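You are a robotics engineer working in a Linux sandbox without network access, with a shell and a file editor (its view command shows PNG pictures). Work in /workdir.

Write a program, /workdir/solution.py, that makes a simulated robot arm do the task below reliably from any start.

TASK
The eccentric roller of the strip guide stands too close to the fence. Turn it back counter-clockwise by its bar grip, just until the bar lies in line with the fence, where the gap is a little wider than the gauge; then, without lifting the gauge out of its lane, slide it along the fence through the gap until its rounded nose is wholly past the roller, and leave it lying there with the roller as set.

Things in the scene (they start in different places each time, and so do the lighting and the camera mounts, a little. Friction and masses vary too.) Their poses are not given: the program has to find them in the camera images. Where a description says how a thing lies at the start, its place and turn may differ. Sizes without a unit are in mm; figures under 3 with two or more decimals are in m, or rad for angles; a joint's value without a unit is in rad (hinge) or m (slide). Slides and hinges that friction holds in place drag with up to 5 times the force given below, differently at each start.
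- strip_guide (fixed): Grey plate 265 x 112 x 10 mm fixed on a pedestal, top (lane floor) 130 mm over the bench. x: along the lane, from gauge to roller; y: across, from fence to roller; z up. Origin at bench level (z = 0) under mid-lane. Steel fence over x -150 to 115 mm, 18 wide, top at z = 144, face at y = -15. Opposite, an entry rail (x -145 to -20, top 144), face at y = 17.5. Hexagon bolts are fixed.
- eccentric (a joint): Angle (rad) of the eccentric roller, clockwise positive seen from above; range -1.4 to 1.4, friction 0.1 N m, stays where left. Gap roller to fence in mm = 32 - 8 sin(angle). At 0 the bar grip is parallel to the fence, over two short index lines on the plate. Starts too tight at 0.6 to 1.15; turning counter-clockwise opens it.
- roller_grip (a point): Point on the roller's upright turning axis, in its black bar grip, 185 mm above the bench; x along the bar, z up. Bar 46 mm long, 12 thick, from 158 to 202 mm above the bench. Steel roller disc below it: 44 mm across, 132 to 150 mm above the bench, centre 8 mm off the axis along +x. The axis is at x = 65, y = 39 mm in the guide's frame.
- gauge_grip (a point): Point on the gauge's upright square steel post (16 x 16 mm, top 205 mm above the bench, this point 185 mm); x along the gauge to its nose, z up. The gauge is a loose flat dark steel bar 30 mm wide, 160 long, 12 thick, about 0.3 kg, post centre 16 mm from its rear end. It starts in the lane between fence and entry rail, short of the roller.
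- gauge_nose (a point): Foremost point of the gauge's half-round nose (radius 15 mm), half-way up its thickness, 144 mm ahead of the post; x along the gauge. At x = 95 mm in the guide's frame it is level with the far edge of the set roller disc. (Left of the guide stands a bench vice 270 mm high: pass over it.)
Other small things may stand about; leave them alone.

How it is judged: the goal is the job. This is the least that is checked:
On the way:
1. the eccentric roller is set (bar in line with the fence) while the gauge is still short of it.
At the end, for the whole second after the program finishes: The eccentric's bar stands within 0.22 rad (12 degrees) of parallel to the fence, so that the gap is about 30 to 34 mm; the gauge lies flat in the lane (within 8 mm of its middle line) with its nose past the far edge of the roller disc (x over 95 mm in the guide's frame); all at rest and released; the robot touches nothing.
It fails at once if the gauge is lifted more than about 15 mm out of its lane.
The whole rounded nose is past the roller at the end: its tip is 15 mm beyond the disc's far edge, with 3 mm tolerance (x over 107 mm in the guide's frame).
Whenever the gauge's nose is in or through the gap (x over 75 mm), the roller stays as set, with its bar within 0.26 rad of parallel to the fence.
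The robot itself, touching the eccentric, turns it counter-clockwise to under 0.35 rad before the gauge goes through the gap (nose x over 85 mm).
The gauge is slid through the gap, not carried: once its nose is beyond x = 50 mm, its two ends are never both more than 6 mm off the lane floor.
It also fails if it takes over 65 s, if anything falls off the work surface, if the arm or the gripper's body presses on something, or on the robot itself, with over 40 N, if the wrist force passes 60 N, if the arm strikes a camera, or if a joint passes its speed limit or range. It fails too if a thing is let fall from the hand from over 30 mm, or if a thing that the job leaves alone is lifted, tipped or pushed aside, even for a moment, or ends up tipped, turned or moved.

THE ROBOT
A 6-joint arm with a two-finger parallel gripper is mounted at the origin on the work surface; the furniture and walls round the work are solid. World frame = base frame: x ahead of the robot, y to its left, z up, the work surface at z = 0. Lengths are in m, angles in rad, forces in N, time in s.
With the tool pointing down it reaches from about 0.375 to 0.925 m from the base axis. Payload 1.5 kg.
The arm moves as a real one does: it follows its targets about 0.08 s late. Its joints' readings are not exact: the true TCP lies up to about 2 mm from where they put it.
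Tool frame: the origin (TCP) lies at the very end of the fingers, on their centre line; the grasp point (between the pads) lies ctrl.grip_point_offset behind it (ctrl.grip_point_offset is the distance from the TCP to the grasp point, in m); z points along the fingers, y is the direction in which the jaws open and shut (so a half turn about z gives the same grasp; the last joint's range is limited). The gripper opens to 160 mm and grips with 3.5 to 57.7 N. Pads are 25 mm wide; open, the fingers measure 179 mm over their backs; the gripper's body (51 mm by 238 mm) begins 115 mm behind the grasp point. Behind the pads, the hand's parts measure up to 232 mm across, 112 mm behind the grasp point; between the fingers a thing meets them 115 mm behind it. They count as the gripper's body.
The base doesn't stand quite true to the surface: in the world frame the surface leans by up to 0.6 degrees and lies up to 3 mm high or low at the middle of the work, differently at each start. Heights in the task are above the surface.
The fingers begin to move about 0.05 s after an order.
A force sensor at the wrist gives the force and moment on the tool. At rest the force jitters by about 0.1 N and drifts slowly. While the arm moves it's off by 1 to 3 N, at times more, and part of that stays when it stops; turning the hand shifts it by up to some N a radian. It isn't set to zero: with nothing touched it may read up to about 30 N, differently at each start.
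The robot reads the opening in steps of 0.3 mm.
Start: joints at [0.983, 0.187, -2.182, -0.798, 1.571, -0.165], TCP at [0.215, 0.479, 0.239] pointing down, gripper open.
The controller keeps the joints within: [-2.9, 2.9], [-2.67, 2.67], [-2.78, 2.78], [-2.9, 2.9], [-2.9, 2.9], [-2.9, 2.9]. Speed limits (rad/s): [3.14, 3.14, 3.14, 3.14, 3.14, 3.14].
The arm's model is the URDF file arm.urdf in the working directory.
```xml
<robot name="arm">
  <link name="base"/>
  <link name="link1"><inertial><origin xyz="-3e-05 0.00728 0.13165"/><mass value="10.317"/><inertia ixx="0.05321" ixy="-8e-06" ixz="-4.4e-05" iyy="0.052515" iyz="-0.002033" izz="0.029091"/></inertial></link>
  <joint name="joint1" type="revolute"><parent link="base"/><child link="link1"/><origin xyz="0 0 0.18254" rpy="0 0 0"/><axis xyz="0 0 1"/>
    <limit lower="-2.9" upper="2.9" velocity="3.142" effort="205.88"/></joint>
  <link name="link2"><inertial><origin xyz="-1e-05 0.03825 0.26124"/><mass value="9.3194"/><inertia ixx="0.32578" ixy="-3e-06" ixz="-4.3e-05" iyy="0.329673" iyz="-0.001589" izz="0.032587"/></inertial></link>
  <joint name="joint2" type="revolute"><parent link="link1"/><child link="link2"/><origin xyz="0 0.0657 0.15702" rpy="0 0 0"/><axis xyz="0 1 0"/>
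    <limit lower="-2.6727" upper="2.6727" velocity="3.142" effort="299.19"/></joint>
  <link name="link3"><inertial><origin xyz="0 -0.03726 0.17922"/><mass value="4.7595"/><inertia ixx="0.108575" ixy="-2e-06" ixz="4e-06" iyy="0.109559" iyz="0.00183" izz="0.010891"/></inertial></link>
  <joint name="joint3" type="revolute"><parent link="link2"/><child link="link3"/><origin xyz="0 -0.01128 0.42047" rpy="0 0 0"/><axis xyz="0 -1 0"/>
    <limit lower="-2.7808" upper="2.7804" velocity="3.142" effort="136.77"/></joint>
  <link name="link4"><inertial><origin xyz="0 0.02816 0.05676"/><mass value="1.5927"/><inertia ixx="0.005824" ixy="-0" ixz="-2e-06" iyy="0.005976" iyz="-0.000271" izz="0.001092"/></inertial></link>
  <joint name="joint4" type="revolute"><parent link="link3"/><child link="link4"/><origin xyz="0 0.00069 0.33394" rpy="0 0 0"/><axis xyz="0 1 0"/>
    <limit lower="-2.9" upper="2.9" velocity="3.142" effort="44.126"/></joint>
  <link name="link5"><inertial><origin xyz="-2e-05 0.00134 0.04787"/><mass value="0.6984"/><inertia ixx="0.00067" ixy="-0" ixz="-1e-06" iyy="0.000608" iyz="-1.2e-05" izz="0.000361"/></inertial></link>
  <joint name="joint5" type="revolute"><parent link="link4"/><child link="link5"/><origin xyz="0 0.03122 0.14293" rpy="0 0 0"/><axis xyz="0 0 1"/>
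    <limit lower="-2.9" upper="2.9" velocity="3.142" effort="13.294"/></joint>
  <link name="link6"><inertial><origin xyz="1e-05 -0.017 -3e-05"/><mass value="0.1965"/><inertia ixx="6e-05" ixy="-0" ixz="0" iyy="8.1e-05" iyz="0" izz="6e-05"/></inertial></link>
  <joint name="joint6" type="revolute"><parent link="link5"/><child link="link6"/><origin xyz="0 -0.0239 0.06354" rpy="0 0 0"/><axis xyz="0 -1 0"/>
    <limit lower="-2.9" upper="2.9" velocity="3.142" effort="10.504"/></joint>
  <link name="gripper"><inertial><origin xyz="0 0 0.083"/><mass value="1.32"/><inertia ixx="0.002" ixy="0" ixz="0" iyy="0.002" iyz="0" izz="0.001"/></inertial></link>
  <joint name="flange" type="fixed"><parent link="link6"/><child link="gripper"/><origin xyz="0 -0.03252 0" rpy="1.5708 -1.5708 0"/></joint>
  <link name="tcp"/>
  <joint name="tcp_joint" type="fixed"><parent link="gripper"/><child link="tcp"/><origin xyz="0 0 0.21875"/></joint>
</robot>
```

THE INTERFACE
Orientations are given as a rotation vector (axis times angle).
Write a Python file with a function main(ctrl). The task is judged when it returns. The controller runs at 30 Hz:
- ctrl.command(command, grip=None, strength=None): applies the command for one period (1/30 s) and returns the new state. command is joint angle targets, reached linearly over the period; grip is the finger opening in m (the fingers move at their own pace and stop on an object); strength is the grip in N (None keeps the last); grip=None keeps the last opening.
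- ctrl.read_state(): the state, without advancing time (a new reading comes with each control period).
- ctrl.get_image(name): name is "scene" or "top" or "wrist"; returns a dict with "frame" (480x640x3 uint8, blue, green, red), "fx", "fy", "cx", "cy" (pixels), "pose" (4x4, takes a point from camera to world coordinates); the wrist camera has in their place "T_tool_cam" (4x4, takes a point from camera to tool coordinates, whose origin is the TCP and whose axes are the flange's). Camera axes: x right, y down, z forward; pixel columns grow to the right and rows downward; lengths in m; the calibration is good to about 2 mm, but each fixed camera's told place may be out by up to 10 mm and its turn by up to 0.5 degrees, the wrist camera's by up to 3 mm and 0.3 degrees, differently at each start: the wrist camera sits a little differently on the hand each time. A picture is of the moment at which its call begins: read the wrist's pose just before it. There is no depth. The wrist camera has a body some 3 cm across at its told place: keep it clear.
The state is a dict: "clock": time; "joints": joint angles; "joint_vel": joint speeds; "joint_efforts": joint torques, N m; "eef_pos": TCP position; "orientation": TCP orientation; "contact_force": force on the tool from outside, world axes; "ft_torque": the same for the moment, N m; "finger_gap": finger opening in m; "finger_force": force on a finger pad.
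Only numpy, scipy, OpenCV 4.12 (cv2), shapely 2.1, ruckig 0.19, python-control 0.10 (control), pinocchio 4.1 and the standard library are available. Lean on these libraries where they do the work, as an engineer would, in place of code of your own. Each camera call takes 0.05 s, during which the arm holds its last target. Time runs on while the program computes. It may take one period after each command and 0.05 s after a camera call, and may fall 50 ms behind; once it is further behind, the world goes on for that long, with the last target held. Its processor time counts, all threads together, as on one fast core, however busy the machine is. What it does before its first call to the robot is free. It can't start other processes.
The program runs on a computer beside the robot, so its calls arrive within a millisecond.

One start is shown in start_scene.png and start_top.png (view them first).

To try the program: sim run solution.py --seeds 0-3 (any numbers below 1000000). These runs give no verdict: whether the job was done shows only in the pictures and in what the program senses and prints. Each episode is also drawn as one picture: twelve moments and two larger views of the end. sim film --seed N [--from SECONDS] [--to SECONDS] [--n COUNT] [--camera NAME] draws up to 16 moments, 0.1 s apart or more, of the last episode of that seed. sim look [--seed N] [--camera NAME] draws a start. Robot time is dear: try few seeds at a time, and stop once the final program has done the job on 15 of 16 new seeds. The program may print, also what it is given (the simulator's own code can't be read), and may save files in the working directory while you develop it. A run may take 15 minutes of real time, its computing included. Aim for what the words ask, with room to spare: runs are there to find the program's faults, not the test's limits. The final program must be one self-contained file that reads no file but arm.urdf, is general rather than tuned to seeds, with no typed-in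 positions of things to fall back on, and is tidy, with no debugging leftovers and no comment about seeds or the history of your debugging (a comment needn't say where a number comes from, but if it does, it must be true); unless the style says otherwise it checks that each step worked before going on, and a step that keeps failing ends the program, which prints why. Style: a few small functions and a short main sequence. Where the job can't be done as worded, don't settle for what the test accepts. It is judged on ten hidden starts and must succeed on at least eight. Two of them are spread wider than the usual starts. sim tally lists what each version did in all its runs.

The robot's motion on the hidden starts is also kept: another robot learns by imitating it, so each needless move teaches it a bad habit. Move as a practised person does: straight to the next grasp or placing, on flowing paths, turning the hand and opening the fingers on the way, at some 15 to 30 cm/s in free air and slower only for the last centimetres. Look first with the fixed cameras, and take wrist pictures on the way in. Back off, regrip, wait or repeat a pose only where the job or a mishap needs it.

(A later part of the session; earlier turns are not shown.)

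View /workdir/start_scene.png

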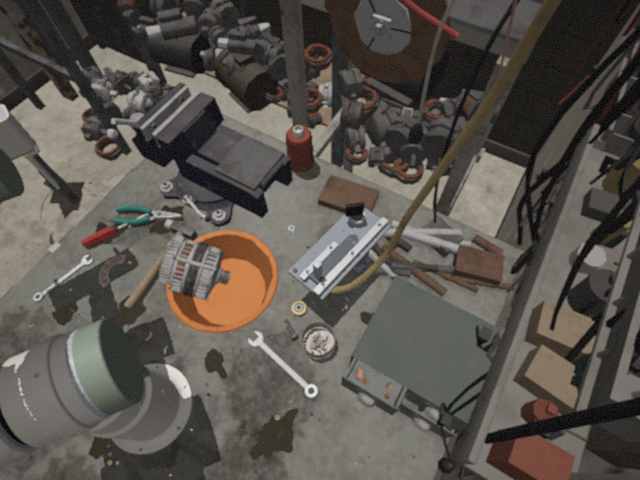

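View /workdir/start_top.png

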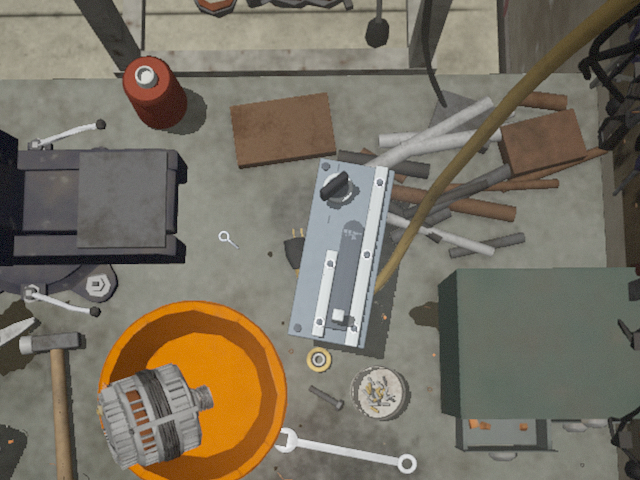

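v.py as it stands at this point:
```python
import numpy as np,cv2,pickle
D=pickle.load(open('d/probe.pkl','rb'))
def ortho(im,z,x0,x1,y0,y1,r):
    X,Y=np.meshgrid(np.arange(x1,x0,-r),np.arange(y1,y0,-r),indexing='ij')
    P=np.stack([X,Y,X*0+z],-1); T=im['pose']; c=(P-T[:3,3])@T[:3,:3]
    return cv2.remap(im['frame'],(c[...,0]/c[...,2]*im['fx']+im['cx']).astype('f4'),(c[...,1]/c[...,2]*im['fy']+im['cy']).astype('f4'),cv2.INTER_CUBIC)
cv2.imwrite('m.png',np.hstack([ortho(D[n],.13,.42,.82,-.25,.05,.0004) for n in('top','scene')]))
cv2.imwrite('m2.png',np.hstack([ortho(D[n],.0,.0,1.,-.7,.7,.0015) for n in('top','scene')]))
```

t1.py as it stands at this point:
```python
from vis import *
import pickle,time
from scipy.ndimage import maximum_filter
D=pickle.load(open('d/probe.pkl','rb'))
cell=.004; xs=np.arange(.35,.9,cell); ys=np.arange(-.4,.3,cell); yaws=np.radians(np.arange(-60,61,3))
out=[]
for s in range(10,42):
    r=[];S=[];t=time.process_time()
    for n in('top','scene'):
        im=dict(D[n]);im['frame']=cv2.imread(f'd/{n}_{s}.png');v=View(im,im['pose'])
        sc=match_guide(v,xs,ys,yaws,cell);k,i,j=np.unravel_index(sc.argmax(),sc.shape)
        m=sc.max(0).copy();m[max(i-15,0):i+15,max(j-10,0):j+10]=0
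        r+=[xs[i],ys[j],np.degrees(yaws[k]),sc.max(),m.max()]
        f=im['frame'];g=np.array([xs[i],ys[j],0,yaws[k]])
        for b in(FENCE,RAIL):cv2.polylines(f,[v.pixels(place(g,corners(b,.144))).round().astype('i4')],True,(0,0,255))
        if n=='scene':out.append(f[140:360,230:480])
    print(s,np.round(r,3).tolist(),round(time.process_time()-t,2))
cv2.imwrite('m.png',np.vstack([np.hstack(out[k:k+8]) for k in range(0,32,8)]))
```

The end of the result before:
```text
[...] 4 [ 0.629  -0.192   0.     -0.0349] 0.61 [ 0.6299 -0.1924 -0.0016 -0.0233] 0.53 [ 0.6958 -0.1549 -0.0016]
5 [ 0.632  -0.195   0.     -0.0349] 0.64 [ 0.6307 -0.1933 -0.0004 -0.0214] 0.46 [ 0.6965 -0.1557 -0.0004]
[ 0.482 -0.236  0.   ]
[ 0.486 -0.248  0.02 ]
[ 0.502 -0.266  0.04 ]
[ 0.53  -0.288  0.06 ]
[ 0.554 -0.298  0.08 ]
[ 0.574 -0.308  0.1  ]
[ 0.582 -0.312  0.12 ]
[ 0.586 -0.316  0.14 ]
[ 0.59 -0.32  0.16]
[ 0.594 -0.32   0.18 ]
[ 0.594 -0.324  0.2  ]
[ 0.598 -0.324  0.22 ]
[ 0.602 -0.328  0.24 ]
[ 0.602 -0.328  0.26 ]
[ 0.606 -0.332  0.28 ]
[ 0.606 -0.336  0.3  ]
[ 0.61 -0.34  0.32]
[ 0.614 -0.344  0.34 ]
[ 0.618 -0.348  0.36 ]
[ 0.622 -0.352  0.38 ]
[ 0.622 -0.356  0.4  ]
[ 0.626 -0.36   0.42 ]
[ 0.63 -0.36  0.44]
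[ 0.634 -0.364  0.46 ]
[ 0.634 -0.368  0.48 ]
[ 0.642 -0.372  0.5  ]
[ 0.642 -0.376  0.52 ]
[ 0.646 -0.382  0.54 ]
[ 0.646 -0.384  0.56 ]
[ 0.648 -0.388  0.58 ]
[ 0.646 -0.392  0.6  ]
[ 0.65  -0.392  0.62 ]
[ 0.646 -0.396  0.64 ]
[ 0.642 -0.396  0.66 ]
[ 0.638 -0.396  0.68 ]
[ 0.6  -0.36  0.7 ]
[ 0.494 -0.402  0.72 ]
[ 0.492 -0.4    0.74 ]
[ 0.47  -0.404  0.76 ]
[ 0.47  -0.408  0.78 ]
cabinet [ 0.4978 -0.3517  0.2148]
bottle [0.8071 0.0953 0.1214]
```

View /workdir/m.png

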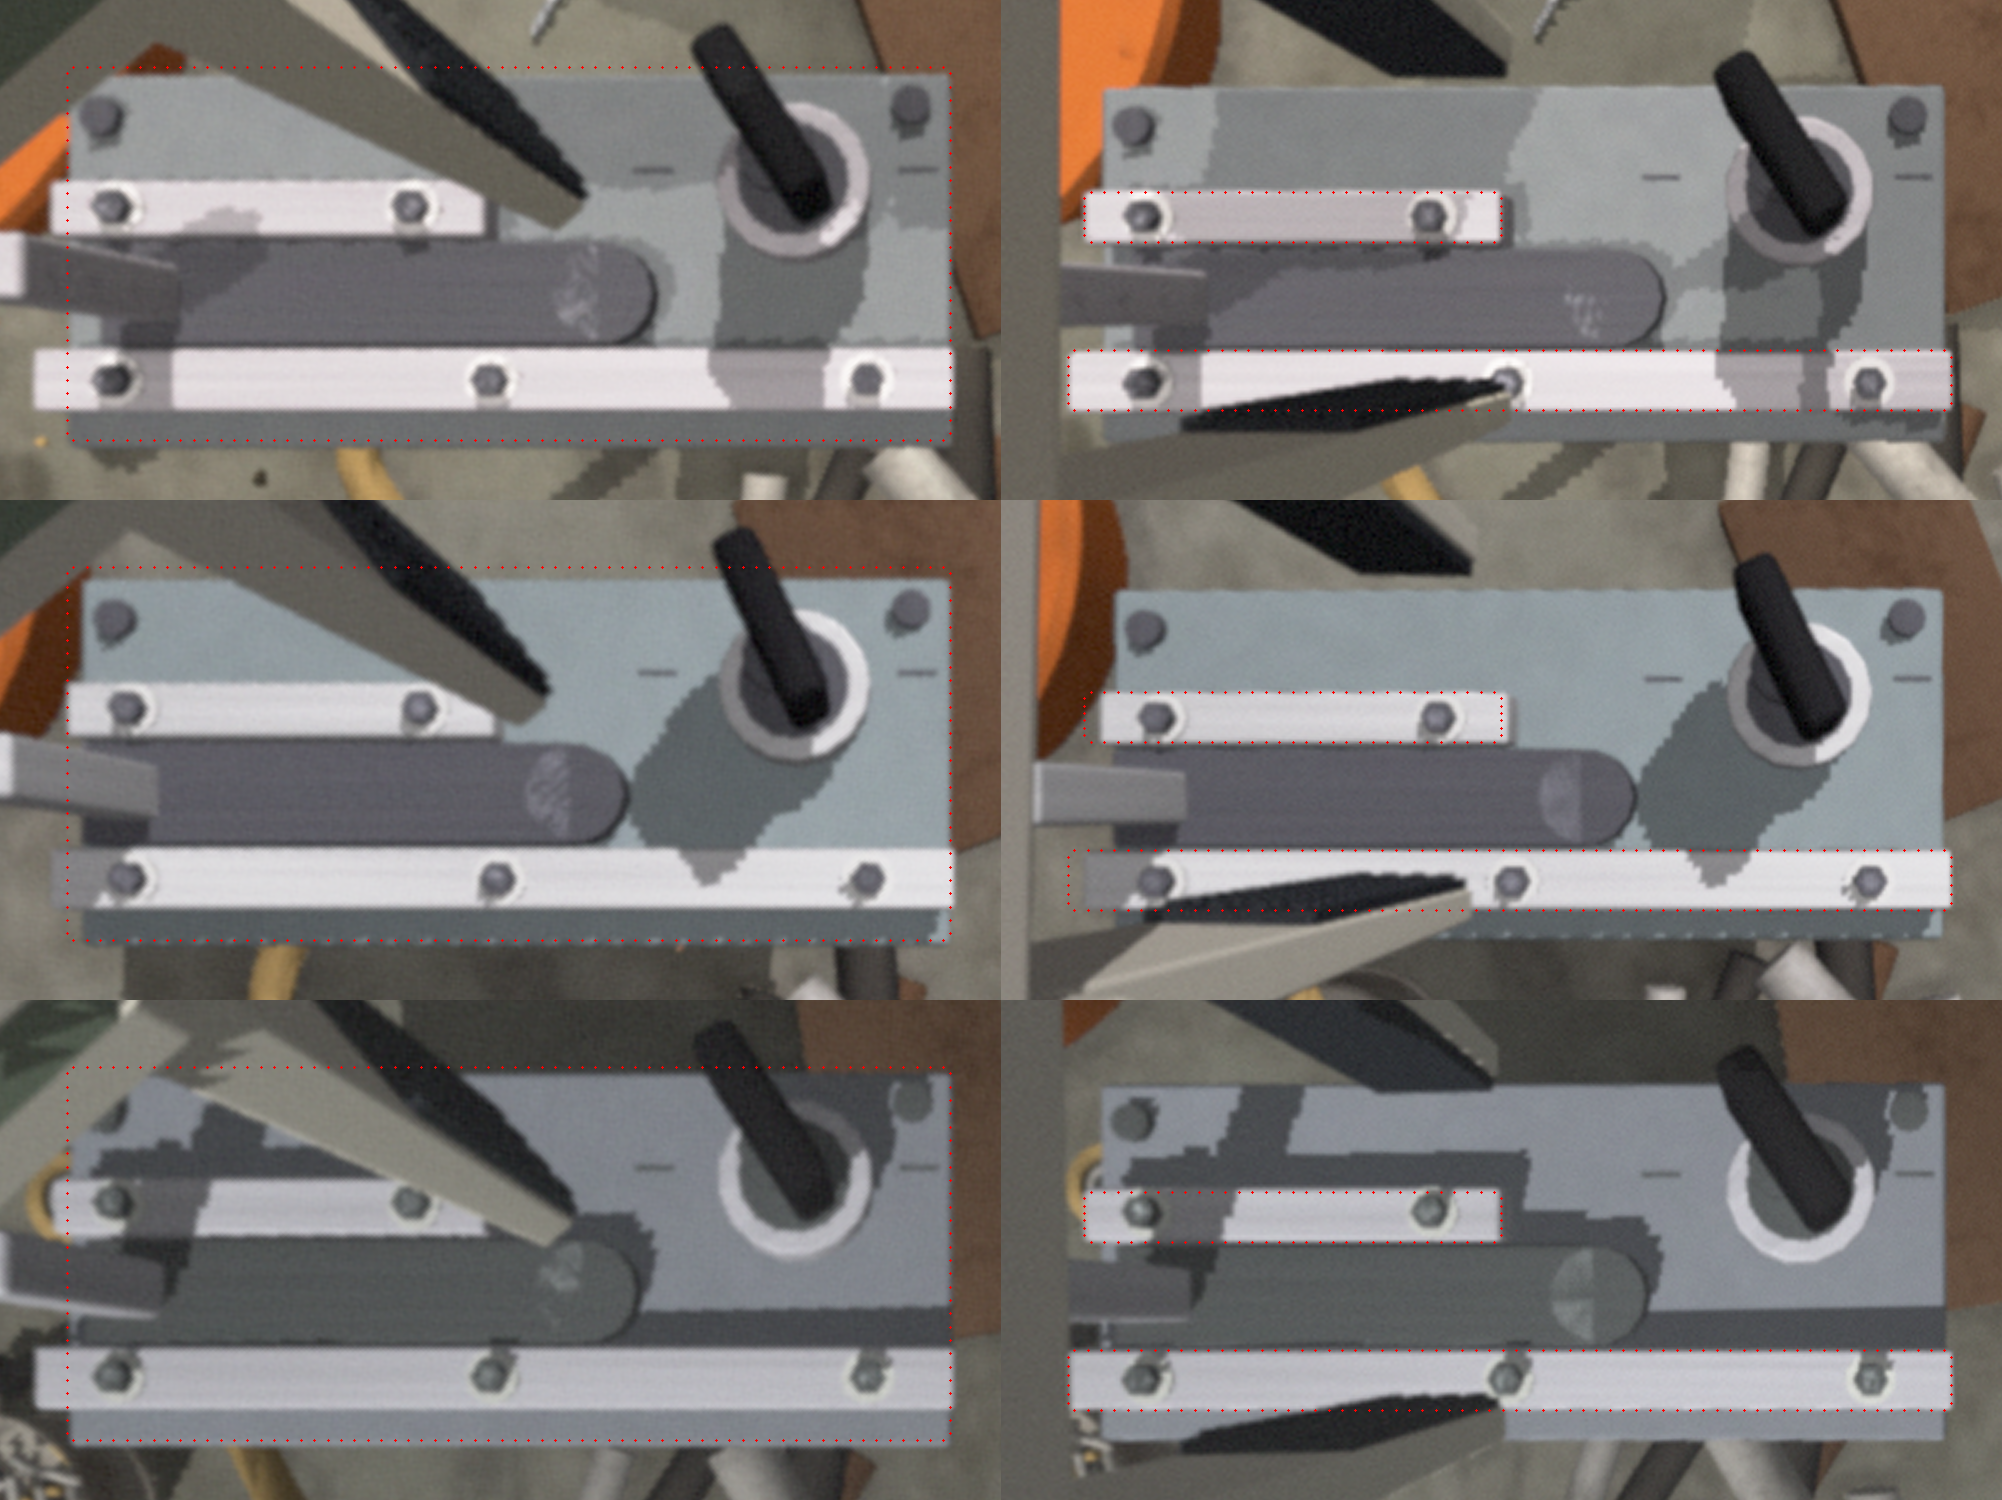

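```bash
cd /workdir; cat > solution.py <<'E'
"""Set the strip guide's eccentric roller, then slide the gauge through the gap.

A pose is (x, y, z, yaw) in the world frame; the hand always points down.
"""
import cv2
import numpy as np
import pinocchio as pin
from ruckig import InputParameter, Ruckig, Trajectory

cv2.setNumThreads(1)

# Shape of the guide in its own frame. Boxes are (x0, x1, y0, y1).
PLATE = (-0.150, 0.115, -0.044, 0.068)
FENCE = (-0.150, 0.115, -0.033, -0.015)
RAIL = (-0.145, -0.020, 0.0175, 0.0325)
LANE = (-0.135, 0.010, -0.015, 0.0175)
BOLTS = ((-0.125, -0.024), (-0.0175, -0.024), (0.090, -0.024), (-0.125, 0.025), (-0.040, 0.025))
BOLT_RADIUS = 0.0048
FLOOR_Z, FENCE_Z, BOLT_Z = 0.130, 0.144, 0.148
AXIS = np.array([0.065, 0.039, 0.0])
BAR_LENGTH, BAR_THICKNESS, BAR_Z = 0.046, 0.012, (0.158, 0.202)
GAUGE_Y, GAUGE_Z, NOSE_RADIUS = 0.001, 0.142, 0.015
POST_WIDTH, POST_Z, POST_TO_NOSE = 0.016, 0.205, 0.144

# The job.
NOSE_PAST, NOSE_GOAL = 0.112, 0.122
BAR_TOLERANCE = 0.10
MIN_FIT = 0.40
TRIES = 3

# Motion. GRIP_Z is the height of the grasp point; the other heights are the fingertips'.
DT = 1 / 30
OVER_VICE_Z, LOOK_Z, CLEAR_Z, GRIP_Z = 0.32, 0.265, 0.24, 0.185
FAST, SLOW = 0.27, 0.11
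OPENING = 0.055
LIGHT_GRIP, FIRM_GRIP = 12.0, 50.0
FORCE_NOISE, BUMP_FORCE, JAM_FORCE = 3.0, 15.0, 30.0
ADMITTANCE = 0.0004  # m/s per N
DOWN = np.diag([1.0, -1.0, -1.0])


class Failure(Exception):
    """A step could not be done."""


# ---------------------------------------------------------------- geometry

def rot_z(angle):
    c, s = np.cos(angle), np.sin(angle)
    return np.array([[c, -s, 0], [s, c, 0], [0, 0, 1]])


def place(pose, points):
    """World coordinates of points given in the frame at pose."""
    return np.asarray(points) @ rot_z(pose[3]).T + pose[:3]


def lattice(xs, ys, zs):
    return np.stack(np.meshgrid(xs, ys, zs, indexing="ij"), -1)


def corners(box, z):
    x0, x1, y0, y1 = box
    return np.array([[x0, y0, z], [x1, y0, z], [x1, y1, z], [x0, y1, z]])


def bright_box(box, z):
    """Edge samples of a bright box: rows of a point and its normal towards the dark side."""
    ends, rows = corners(box, z), []
    for a, b in zip(ends, np.roll(ends, -1, 0)):
        length = np.linalg.norm(b - a)
        along = (b - a) / length
        rows += [[*(a + s * along), along[1], -along[0], 0]
                 for s in np.linspace(0.002, length - 0.002, max(int(length / 0.006), 6))]
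    return np.array(rows)


def dark_arc(centre, radius, angles):
    """Edge samples of a dark disc, in the same form."""
    outward = np.c_[np.cos(angles), np.sin(angles), np.zeros_like(angles)]
    return np.c_[centre + radius * outward, -outward]


# ------------------------------------------------------------------ vision

class View:
    """A picture as log brightness, with its camera. Unseen places read NaN."""

    def __init__(self, image, pose):
        self.pose = np.asarray(pose)
        self.focal = np.array([image["fx"], image["fy"]])
        self.centre = np.array([image["cx"], image["cy"]])
        grey = cv2.cvtColor(image["frame"], cv2.COLOR_BGR2GRAY)
        self.light = np.log(grey.astype(np.float32) + 20)

    def pixels(self, points):
        p = (points - self.pose[:3, 3]) @ self.pose[:3, :3]
        return p[..., :2] / p[..., 2:] * self.focal + self.centre

    def hide(self, points):
        """Blank what the convex hull of the points covers."""
        hull = cv2.convexHull(self.pixels(points).astype(np.int32))
        self.light[cv2.fillConvexPoly(np.zeros(self.light.shape, np.uint8), hull, 1) > 0] = np.nan

    def sample(self, points):
        return cv2.remap(self.light, self.pixels(points).astype(np.float32), None,
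                         cv2.INTER_LINEAR, borderValue=np.nan)

    def edge_strength(self, points, normals):
        step = 0.0008 * normals
        return self.sample(points - step) - self.sample(points + step)


CELL, TEMPLATE_CELLS, YAW_STEP = 0.004, 42, np.radians(3)


def contrast(plan):
    """Local contrast of a plan view, saturated so that the lighting matters little."""
    return np.nan_to_num(np.tanh((plan - cv2.GaussianBlur(plan, (9, 9), 2.3)) / 0.08))


def guide_template(yaw):
    """Plan view of the turned guide; rows run along x and columns along y."""
    size, fine = 2 * TEMPLATE_CELLS + 1, 5
    canvas = np.zeros((size * fine, size * fine), np.float32)
    for box, shade in ((PLATE, 0.15), (LANE, -0.15), (FENCE, 0.4), (RAIL, 0.4)):
        cells = (corners(box, 0) @ rot_z(yaw).T)[:, 1::-1] / CELL + TEMPLATE_CELLS
        cv2.fillConvexPoly(canvas, np.round(cells * fine + fine // 2).astype(np.int32), shade)
    return contrast(cv2.resize(canvas, (size, size), interpolation=cv2.INTER_AREA))


TEMPLATES = {k * YAW_STEP: guide_template(k * YAW_STEP) for k in range(-20, 21)}
GUIDE_EDGES = np.vstack(
    [bright_box(FENCE, FENCE_Z), bright_box(RAIL, FENCE_Z), bright_box(PLATE, FLOOR_Z)]
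    + [dark_arc([x, y, BOLT_Z], BOLT_RADIUS, np.arange(12) * np.pi / 6) for x, y in BOLTS])
GAUGE_EDGES = np.vstack(
    [bright_box(np.array([-1, 1, -1, 1]) * POST_WIDTH / 2, POST_Z),
     dark_arc([POST_TO_NOSE - NOSE_RADIUS, 0, GAUGE_Z], NOSE_RADIUS, np.linspace(-1.2, 1.2, 16))])
BAR_POINTS = lattice(np.linspace(-0.5, 0.5, 12) * BAR_LENGTH,
                     np.linspace(-0.55, 0.55, 7) * BAR_THICKNESS,
                     np.linspace(np.mean(BAR_Z), BAR_Z[1], 3)).reshape(-1, 3)


def fit_guide(view, guide):
    """Pull the guide's model onto the picture's edges; return it and the share that fits."""
    for reach in (0.008, 0.005, 0.003, 0.002):
        points = place(guide, GUIDE_EDGES[:, :3])
        normals = GUIDE_EDGES[:, 3:] @ rot_z(guide[3]).T
        shifts = np.linspace(-reach, reach, 25)
        strength = view.edge_strength(points[:, None] + shifts[:, None] * normals[:, None],
                                      normals[:, None])
        seen = np.isfinite(strength).all(1)
        strength[~seen] = 0
        miss = shifts[strength.argmax(1)]
        trust = np.clip(strength.max(1) / 0.1, 0, 1) * (abs(miss) < reach)
        rays = points - view.pose[:3, 3]
        jacobian = np.c_[normals[:, :2], -(normals * rays).sum(1) / rays[:, 2],
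                         np.cross(points - guide[:3], normals)[:, 2]]
        on_bench, change = np.diag([1e-6, 1e-6, 0.3, 1e-6]), np.zeros(4)
        for _ in range(5):
            weighted = jacobian.T * trust / (1 + (3 * (miss - jacobian @ change) / reach) ** 2)
            change = np.linalg.solve(weighted @ jacobian + on_bench,
                                     weighted @ miss - on_bench[2] * guide[2])
        guide = guide + change
    fits = (abs(miss - jacobian @ change) < 0.001) & (trust > 0.3)
    return guide, fits.sum() / max(seen.sum(), len(seen) / 3)


def find_guide(view, near, reach, max_turn):
    """Search round a pose for the guide; return its pose and the share of edges that fit."""
    half = round(reach / CELL)
    steps = CELL * np.arange(-half - TEMPLATE_CELLS, half + TEMPLATE_CELLS + 1)
    plan = contrast(view.sample(place(near, lattice(steps, steps, [FENCE_Z])[:, :, 0])))
    peaks = []
    for yaw, template in TEMPLATES.items():
        if abs(yaw) <= max_turn:
            _, score, _, (col, row) = cv2.minMaxLoc(cv2.matchTemplate(plan, template, cv2.TM_CCORR))
            origin = place(near, [(row - half) * CELL, (col - half) * CELL, 0])
            peaks.append((score, *origin, near[3] + yaw))
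    return max((fit_guide(view, np.array(peak[1:])) for peak in sorted(peaks)[-3:]),
               key=lambda found: found[1])


def bar_angle(view, guide):
    """The eccentric's clockwise angle: that at which the bar's model covers the most black."""
    angles = np.arange(-1.4, 1.4, 0.01)
    light = view.sample(place(guide, [BAR_POINTS @ rot_z(a) + AXIS for a in angles]))
    if np.isfinite(light).mean() < 0.5:
        raise Failure("the roller's bar is out of sight")
    ceiling = np.nanpercentile(light, 10) + 0.6
    return angles[np.fmin(light, ceiling).mean(1).argmin()]


def nose_position(sightings):
    """The x of the gauge's nose in the guide's frame, from (view, guide pose) pairs."""
    posts = lattice(np.arange(-0.17, 0.03, 0.0005), [GAUGE_Y], [0])[:, 0]
    score = 0
    for view, guide in sightings:
        strength = view.edge_strength(place(guide, posts + GAUGE_EDGES[:, :3]),
                                      GAUGE_EDGES[:, 3:] @ rot_z(guide[3]).T)
        score += np.nansum(np.tanh(strength / 0.1), 1)
    if score.max() < 0.2 * len(GAUGE_EDGES):
        raise Failure("the gauge is not to be seen in its lane")
    return posts[score.argmax(), 0, 0] + POST_TO_NOSE


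# ------------------------------------------------------------------ motion

class Stroke:
    """A straight, jerk-limited change of pose from rest to rest."""

    def __init__(self, change, speed, turn_rate):
        self.change, self.time = change, 0.0
        limits = np.minimum(np.array([speed, 0.8, 6.0]) / max(np.linalg.norm(change[:3]), 1e-4),
                            np.array([turn_rate, 5.0, 30.0]) / max(abs(change[3]), 1e-4))
        request, self.profile = InputParameter(1), Trajectory(1)
        request.current_position, request.target_position = [0.0], [1.0]
        request.max_velocity, request.max_acceleration, request.max_jerk = limits[:, None].tolist()
        Ruckig(1).calculate(request, self.profile)

    def time_left(self):
        return self.profile.duration - self.time

    def advance(self):
        """Go on by one period; return the part of the change that is still to come."""
        self.time = min(self.time + DT, self.profile.duration)
        return self.change * (1 - self.profile.at_time(self.time)[0][0])


class Arm:
    """Moves the hand by strokes, which add up to a rounded path where they overlap."""

    def __init__(self, ctrl):
        self.model = pin.buildModelFromUrdf("arm.urdf")
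        self.data, self.tcp = self.model.createData(), self.model.getFrameId("tcp")
        self.ctrl, self.state = ctrl, ctrl.read_state()
        self.joints = np.array(self.state["joints"])
        hand = self.forward(self.joints)
        self.pose = np.r_[hand[:3, 3], np.arctan2(hand[1, 0], hand[0, 0])]
        self.lean = pin.log3(hand[:3, :3] @ (rot_z(self.pose[3]) @ DOWN).T)
        self.goal, self.strokes = self.pose.copy(), []
        self.opening, self.strength = OPENING, LIGHT_GRIP
        self.grip_z = GRIP_Z - ctrl.grip_point_offset
        self.tare()

    def forward(self, joints):
        pin.framesForwardKinematics(self.model, self.data, np.asarray(joints))
        return self.data.oMf[self.tcp].homogeneous

    def tare(self):
        self.force_zero = np.array(self.state["contact_force"])

    def force(self):
        return self.state["contact_force"] - self.force_zero

    def tick(self, comply=False):
        """Run one control period; with comply, the hand gives way to outside force."""
        if comply:
            force = self.force()
            self.goal[:3] += ADMITTANCE * DT * (force - np.clip(force, -FORCE_NOISE, FORCE_NOISE))
        self.pose = self.goal - sum(stroke.advance() for stroke in self.strokes)
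        self.strokes = [stroke for stroke in self.strokes if stroke.time_left() > 0]
        self.lean *= 0.9
        turn = pin.exp3(self.lean) @ rot_z(self.pose[3]) @ DOWN
        joints = self.joints
        for _ in range(3):
            hand = self.forward(joints)
            error = np.r_[self.pose[:3] - hand[:3, 3], pin.log3(turn @ hand[:3, :3].T)]
            jacobian = pin.computeFrameJacobian(self.model, self.data, joints, self.tcp,
                                                pin.LOCAL_WORLD_ALIGNED)
            joints = joints + np.linalg.solve(jacobian, error)
        if (np.any(abs(joints - self.joints) > 0.9 * DT * self.model.velocityLimit)
                or np.any(abs(joints) > self.model.upperPositionLimit - 0.02)):
            raise Failure("the path leaves the arm's reach")
        self.joints = joints
        self.state = self.ctrl.command(joints, grip=self.opening, strength=self.strength)

    def head_for(self, xy=None, z=None, yaw=None, speed=FAST, turn_rate=1.7):
        """Start a stroke that changes the given parts of the goal."""
        goal = self.goal.copy()
        for part, value in ((slice(2), xy), (2, z), (3, yaw)):
            if value is not None:
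                goal[part] = value
        self.strokes.append(Stroke(goal - self.goal, speed, turn_rate))
        self.goal = goal

    def run(self, lead=0.0, comply=False, max_force=np.inf):
        """Move until the strokes have lead seconds left; stop and return False at max_force."""
        while any(stroke.time_left() > lead for stroke in self.strokes):
            self.tick(comply)
            if np.linalg.norm(self.force()) > max_force:
                self.goal, self.strokes = np.r_[self.state["eef_pos"], self.pose[3]], []
                return False
        return True

    def grasp(self, width, strength):
        """Shut lightly, centring on the thing, then squeeze; True if it has the given width."""
        self.tare()
        self.opening, self.strength = 0.0, LIGHT_GRIP
        for _ in range(round(2.0 / DT)):
            self.tick(comply=True)
            if abs(self.state["finger_gap"] - width) < 0.003 and self.state["finger_force"] > 3:
                self.strength = strength
                return True
            if self.state["finger_force"] > 3:
                self.strength = min(self.strength + 2.0, strength)
        return False

    def release(self):
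        """Open the fingers, returning as soon as they are clear of what they held."""
        self.opening = OPENING
        for _ in range(round(2.0 / DT)):
            self.tick()
            if self.state["finger_gap"] > OPENING / 2:
                return
        raise Failure("the fingers do not open")

    def look(self):
        """A wrist picture with the fingers and the gripper's body blanked out."""
        state = self.ctrl.read_state()
        image = self.ctrl.get_image("wrist")
        hand = self.forward(state["joints"])
        view = View(image, hand @ image["T_tool_cam"])
        pad = state["finger_gap"] / 2 - 0.003
        finger = np.vstack([corners((-0.016, 0.016, pad, pad + 0.014), 0.002),
                            corners((-0.022, 0.022, pad, pad + 0.025), -0.125)])
        for part in (finger, finger * [1, -1, 1], corners((-0.03, 0.03, -0.12, 0.12), -0.125)):
            view.hide(part @ hand[:3, :3].T + hand[:3, 3])
        return view


# ------------------------------------------------------------------- steps

def survey(ctrl):
    """Find the guide with the fixed cameras; return the better view and the guide's pose."""
    ahead = np.array([0.65, 0.0, 0.0, 0.0])  # middle of the arm's reach
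    found = []
    for name in ("top", "scene"):
        image = ctrl.get_image(name)
        view = View(image, image["pose"])
        found.append((view, *find_guide(view, ahead, 0.36, np.pi)))
    view, guide, fit = max(found, key=lambda entry: entry[2])
    if fit < MIN_FIT:
        raise Failure("neither fixed camera shows the strip guide")
    return view, guide


def inspect(arm, guide):
    """Find the guide anew with the wrist camera: on the move, or failing that at rest."""
    for _ in range(TRIES):
        view = arm.look()
        found, fit = find_guide(view, guide, 0.05, 1.5 * YAW_STEP)
        if fit >= MIN_FIT:
            return view, found
        arm.head_for(z=arm.goal[2] + 0.03)
        arm.run()
    raise Failure("the wrist camera does not show the strip guide")


def approach_roller(arm, guide, angle):
    """Swing over the vice and down towards the bar, turning the hand on the way."""
    arm.head_for(z=OVER_VICE_Z, speed=0.15)
    arm.head_for(yaw=guide[3] - angle, turn_rate=1.1)
    arm.head_for(xy=place(guide, AXIS)[:2])
    arm.run(lead=0.65)
    arm.head_for(z=LOOK_Z, speed=SLOW)
    arm.run(lead=0.25)


def take_hold(arm, guide, width, strength):
    """Come down round the grip that the hand is arriving over, and grasp it."""
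    arm.tare()
    arm.head_for(z=guide[2] + arm.grip_z, speed=SLOW)
    return arm.run(max_force=BUMP_FORCE) and arm.grasp(width, strength)


def let_go(arm, lead=0.0):
    """Release and rise clear of the bar and the post."""
    arm.release()
    arm.head_for(z=CLEAR_Z)
    arm.run(lead)


def set_roller(arm, view, guide):
    """Turn the bar into line with the fence; return the view and guide pose that confirm it."""
    angle = bar_angle(view, guide)
    for _ in range(TRIES):
        arm.head_for(xy=place(guide, AXIS)[:2], yaw=guide[3] - angle)
        arm.run(lead=0.5)
        if take_hold(arm, guide, BAR_THICKNESS, FIRM_GRIP):
            arm.head_for(yaw=guide[3], turn_rate=1.0)
            if not arm.run(comply=True, max_force=JAM_FORCE):
                print("the roller jammed")
        else:
            print("missed the bar")
        let_go(arm, lead=0.2)
        view, guide = inspect(arm, guide)
        angle = bar_angle(view, guide)
        if abs(angle) < BAR_TOLERANCE:
            return view, guide
    raise Failure(f"the bar is still {angle:.2f} rad out of line with the fence")


def slide_gauge(arm, guide, nose):
    """Slide the gauge's nose past the roller; return the nose's x and the bar's angle as seen.

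    The jaws shut along the lane, so that a pad pushes the post and the wide body of the
    gripper stays over the guide.
    """
    for _ in range(TRIES):
        arm.head_for(xy=place(guide, [nose - POST_TO_NOSE, GAUGE_Y, 0])[:2],
                     yaw=guide[3] + np.pi / 2)
        arm.run(lead=0.4)
        if take_hold(arm, guide, POST_WIDTH, LIGHT_GRIP):
            arm.head_for(xy=place(guide, [NOSE_GOAL - POST_TO_NOSE, GAUGE_Y, 0])[:2], speed=SLOW)
            if not arm.run(comply=True, max_force=JAM_FORCE):
                print("the gauge jammed")
        else:
            print("missed the post")
        let_go(arm)
        view, guide = inspect(arm, guide)
        nose, angle = nose_position([(view, guide)]), bar_angle(view, guide)
        if abs(angle) > 2 * BAR_TOLERANCE:
            raise Failure(f"the roller has shifted to {angle:.2f} rad")
        if nose > NOSE_PAST:
            return nose, angle
    raise Failure(f"the gauge's nose gets no further than x = {1000 * nose:.0f} mm")


def main(ctrl):
    arm = Arm(ctrl)
    try:
        view, guide = from_afar = survey(ctrl)
        approach_roller(arm, guide, bar_angle(view, guide))
        view, guide = before_turn = inspect(arm, guide)
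        view, guide = after_turn = set_roller(arm, view, guide)
        nose, angle = slide_gauge(arm, guide, nose_position([from_afar, before_turn, after_turn]))
        print(f"done: bar at {angle:.2f} rad, nose at x = {1000 * nose:.0f} mm")
    except Failure as failure:
        print(f"stopped: {failure}")
E
cat > t3.py <<'E'
from solution import *
import pickle,glob,time
np.set_printoptions(precision=4,suppress=True)
class C:
    grip_point_offset=.0115
    def read_state(s):return s.im['s']
    def get_image(s,n):return s.im
def tr(f,*a):
    try:return round(float(f(*a)),4)
    except Failure:return None
for f in sorted(glob.glob('d/w*.pkl')):
    D=pickle.load(open(f,'rb'))
    for n in('top','scene'):
        v=View(D[n],D[n]['pose']);t=time.process_time();g,q=find_guide(v,np.array([.65,0,0,0]),.36,4);print(n,g,round(q,2),tr(bar_angle,v,g),tr(nose_position,[(v,g)]),round(time.process_time()-t,3))
    for k,im in enumerate(D['w']):
        c=C();c.im=im;v=Arm(c).look();t=time.process_time();g,q=find_guide(v,D['g'],.05,.08);print(k,g,round(q,2),tr(bar_angle,v,g),tr(nose_position,[(v,g)]),round(time.process_time()-t,3))
D=pickle.load(open('d/probe.pkl','rb'))
for s in range(10,42):
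    r=[]
    for n in('top','scene'):
        im=dict(D[n]);im['frame']=cv2.imread(f'd/{n}_{s}.png');v=View(im,im['pose'])
        g,q=find_guide(v,np.array([.65,0,0,0]),.36,4);r+=[g,round(q,2),tr(bar_angle,v,g),tr(nose_position,[(v,g)])]
        v.hide(place(g,corners(PLATE,.14)));r+=['false',round(find_guide(v,np.array([.65,0,0,0]),.36,4)[1],2),'|']
    print(s,*r)
E
OMP_NUM_THREADS=1 python3 t3.py
```

```text
top [ 0.5856 -0.1812 -0.0001 -0.2068] 0.82 0.72 0.028 0.092
scene [ 0.5811 -0.174   0.0041 -0.1995] 0.55 -1.4 0.027 0.081
0 [ 0.5826 -0.1728  0.0016 -0.2108] 0.76 1.03 0.0285 0.045
1 [ 0.5836 -0.172   0.0014 -0.2095] 0.81 1.1 0.029 0.04
2 [ 0.5841 -0.1714  0.0014 -0.2092] 0.8 1.09 0.0295 0.041
3 [ 0.584  -0.1715  0.001  -0.2097] 0.83 1.12 0.03 0.039
4 [ 0.6062 -0.1774  0.001  -0.212 ] 0.56 -0.7 0.007 0.041
5 [ 0.5839 -0.1741  0.0013 -0.2101] 0.84 None 0.0285 0.035
top [ 0.6116 -0.1623 -0.0045 -0.2366] 0.85 0.93 0.019 0.114
scene [ 0.6109 -0.1665  0.0005 -0.2347] 0.52 -1.31 0.018 0.116
0 [ 0.6216 -0.1611 -0.006  -0.2423] 0.5 1.09 0.019 0.038
1 [ 0.6227 -0.161  -0.0051 -0.255 ] 0.7 1.17 0.0195 0.039
2 [ 0.6224 -0.1585 -0.0066 -0.2473] 0.87 1.23 0.019 0.035
3 [ 0.6224 -0.1584 -0.0067 -0.2472] 0.87 1.09 0.0195 0.05
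4 [ 0.6221 -0.1609 -0.0061 -0.2472] 0.9 1.15 0.019 0.037
5 [ 0.622  -0.1619 -0.007  -0.2471] 0.87 None 0.018 0.036
top [ 0.6277 -0.2035  0.003  -0.0121] 0.71 0.29 0.0225 0.114
scene [ 0.6308 -0.2007  0.0045 -0.0229] 0.38 0.5 -0.021 0.117
0 [ 0.6292 -0.1925 -0.0021 -0.0256] 0.84 1.08 0.0245 0.037
1 [ 0.63   -0.1919 -0.0018 -0.0231] 0.87 0.92 0.0245 0.04
2 [ 0.6303 -0.1917 -0.0016 -0.0223] 0.91 0.95 0.0255 0.04
3 [ 0.63   -0.1919 -0.0018 -0.0223] 0.95 0.93 0.026 0.037
4 [ 0.6299 -0.1923 -0.0008 -0.0221] 0.83 1.01 0.0255 0.038
5 [ 0.6306 -0.1933 -0.0008 -0.0241] 0.84 None None 0.036
10 [ 0.6026 -0.0812 -0.0047 -0.1722] 0.47 0.29 0.026 false 0.18 | [ 0.6346 -0.0856 -0.0012 -0.1806] 0.54 0.25 0.0265 false 0.18 |
11 [ 0.5831 -0.1672 -0.0048 -0.2667] 0.7 0.83 0.0205 false 0.19 | [ 0.6484 -0.1705 -0.0024 -0.2648] 0.41 -1.19 0.02 false 0.19 |
12 [ 0.6154 -0.1524 -0.0039 -0.2131] 0.43 0.15 0.023 false 0.18 | [ 0.6722 -0.1416  0.0059 -0.1819] 0.5 -1.4 0.021 false 0.23 |
13 [ 0.6006 -0.2067 -0.0069 -0.1348] 0.88 0.94 0.0165 false 0.19 | [ 0.6356 -0.1758  0.0054 -0.1301] 0.45 -1.39 0.016 false 0.15 |
14 [ 0.541  -0.2497 -0.0039  0.1478] 0.79 0.84 0.0305 false 0.19 | [ 0.5766 -0.2458 -0.005   0.1483] 0.57 0.51 0.0285 false 0.18 |
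15 [ 0.5067 -0.1356 -0.0064 -0.2461] 0.83 0.78 0.0275 false 0.19 | [ 0.5434 -0.1124 -0.001  -0.2065] 0.58 -1.38 0.0275 false 0.21 |
16 [ 0.5877 -0.2422 -0.0041 -0.1057] 0.51 0.08 0.0285 false 0.16 | [ 0.6332 -0.2248 -0.0044 -0.1294] 0.52 -0.08 0.027 false 0.22 |
17 [ 0.5872 -0.2179 -0.0045 -0.0853] 0.86 0.99 0.0195 false 0.2 | [ 0.6125 -0.2107 -0.0018 -0.0936] 0.61 -1.3 0.0195 false 0.2 |
18 [ 0.5218 -0.1534 -0.0033 -0.2227] 0.51 0.18 0.0365 false 0.2 | [ 0.5542 -0.151  -0.0061 -0.2251] 0.53 -1.4 0.035 false 0.19 |
19 [ 0.5575 -0.1767 -0.0039 -0.2196] 0.49 0.29 0.022 false 0.19 | [ 0.5964 -0.1863 -0.0043 -0.2841] 0.51 -0.07 0.023 false 0.19 |
20 [ 0.6101 -0.1786 -0.0034 -0.0104] 0.64 0.0 0.024 false 0.21 | [ 0.6388 -0.1767 -0.0016  0.0184] 0.36 0.3 0.023 false 0.18 |
21 [ 0.526  -0.1768 -0.0053 -0.2531] 0.52 0.73 0.0285 false 0.2 | [ 0.5862 -0.1934 -0.0053 -0.2492] 0.49 -0.95 -0.0075 false 0.21 |
22 [ 0.5897 -0.1826 -0.0041  0.0159] 0.52 -0.1 0.024 false 0.17 | [ 0.6414 -0.1662 -0.0028  0.0686] 0.57 -0.19 0.023 false 0.18 |
23 [ 0.5727 -0.1585 -0.0032 -0.2421] 0.55 0.22 0.0275 false 0.24 | [ 0.6187 -0.1678 -0.0008 -0.2571] 0.51 1.39 0.028 false 0.2 |
24 [ 0.6149 -0.225  -0.0084 -0.0424] 0.85 0.92 0.027 false 0.21 | [ 0.6281 -0.1914 -0.0025  0.0265] 0.56 0.04 0.0265 false 0.2 |
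25 [ 0.609  -0.1492 -0.0055 -0.1209] 0.58 0.55 0.017 false 0.16 | [ 0.6278 -0.175  -0.0033 -0.1243] 0.49 0.03 0.086 false 0.18 |
26 [ 0.5831 -0.1557 -0.0039  0.0565] 0.56 0.44 0.0325 false 0.17 | [ 0.632  -0.1392  0.0018  0.1245] 0.68 0.31 0.0305 false 0.15 |
27 [ 0.513  -0.2273 -0.0041 -0.1396] 0.52 0.36 0.034 false 0.21 | [ 0.5424 -0.2332  0.0014 -0.0982] 0.65 0.15 0.033 false 0.2 |
28 [ 0.5351 -0.1548 -0.0068 -0.2327] 0.77 0.63 0.015 false 0.18 | [ 0.5679 -0.1559 -0.0043 -0.1704] 0.46 0.22 0.015 false 0.16 |
29 [ 0.5046 -0.1232 -0.0052 -0.15  ] 0.58 0.21 0.019 false 0.18 | [ 0.5498 -0.1043 -0.0048 -0.0956] 0.55 -0.05 0.0165 false 0.18 |
30 [ 0.5164 -0.216  -0.0025 -0.0159] 0.58 0.52 0.032 false 0.16 | [ 0.5499 -0.179  -0.0046  0.0416] 0.59 0.35 0.03 false 0.19 |
31 [ 0.6263 -0.082  -0.0049 -0.0585] 0.6 -1.08 0.023 false 0.2 | [ 0.6657 -0.0858 -0.0035 -0.0745] 0.46 0.42 0.0285 false 0.21 |
32 [ 0.5004 -0.1426 -0.0069 -0.1172] 0.56 0.51 0.03 false 0.2 | [ 0.5298 -0.1294  0.0014 -0.0937] 0.64 -1.23 0.0285 false 0.2 |
33 [ 0.5923 -0.158  -0.0032 -0.148 ] 0.57 0.13 -0.003 false 0.19 | [ 0.6565 -0.1262 -0.0021 -0.092 ] 0.64 0.07 0.027 false 0.19 |
34 [ 0.5913 -0.1329 -0.0091  0.0505] 0.88 0.74 0.0245 false 0.17 | [ 0.6094 -0.1407 -0.0048 -0.0109] 0.6 0.47 0.0245 false 0.2 |
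35 [ 0.5957 -0.2145 -0.0069  0.1532] 0.67 0.9 0.0155 false 0.17 | [ 0.6616 -0.182   0.0036  0.2296] 0.47 0.71 0.0175 false 0.15 |
36 [ 0.4963 -0.1739 -0.0056 -0.0812] 0.67 0.58 0.032 false 0.16 | [ 0.5626 -0.1387  0.0042 -0.0754] 0.6 0.15 0.0275 false 0.2 |
37 [ 0.5912 -0.1513 -0.0037  0.036 ] 0.53 -0.82 0.0225 false 0.21 | [ 0.6471 -0.1602 -0.0024 -0.0055] 0.43 0.06 0.159 false 0.19 |
38 [ 0.4537 -0.2069 -0.0048  0.0134] 0.85 0.85 0.036 false 0.2 | [ 0.5426 -0.1941 -0.0015  0.0602] 0.5 -0.57 0.01 false 0.16 |
39 [ 0.5433 -0.1102 -0.0056 -0.1177] 0.61 -1.4 0.027 false 0.19 | [ 0.5923 -0.0969 -0.0035 -0.1396] 0.61 -1.4 0.025 false 0.16 |
40 [ 0.5071 -0.1443 -0.0051 -0.2714] 0.75 0.87 0.0305 false 0.19 | [ 0.5593 -0.1314  0.0075 -0.2558] 0.52 -1.4 0.027 false 0.21 |
41 [ 0.5147 -0.1406 -0.0059  0.1017] 0.59 0.61 0.0305 false 0.19 | [ 0.5811 -0.1196 -0.005   0.1235] 0.5 0.28 0.0315 false 0.18 |
```

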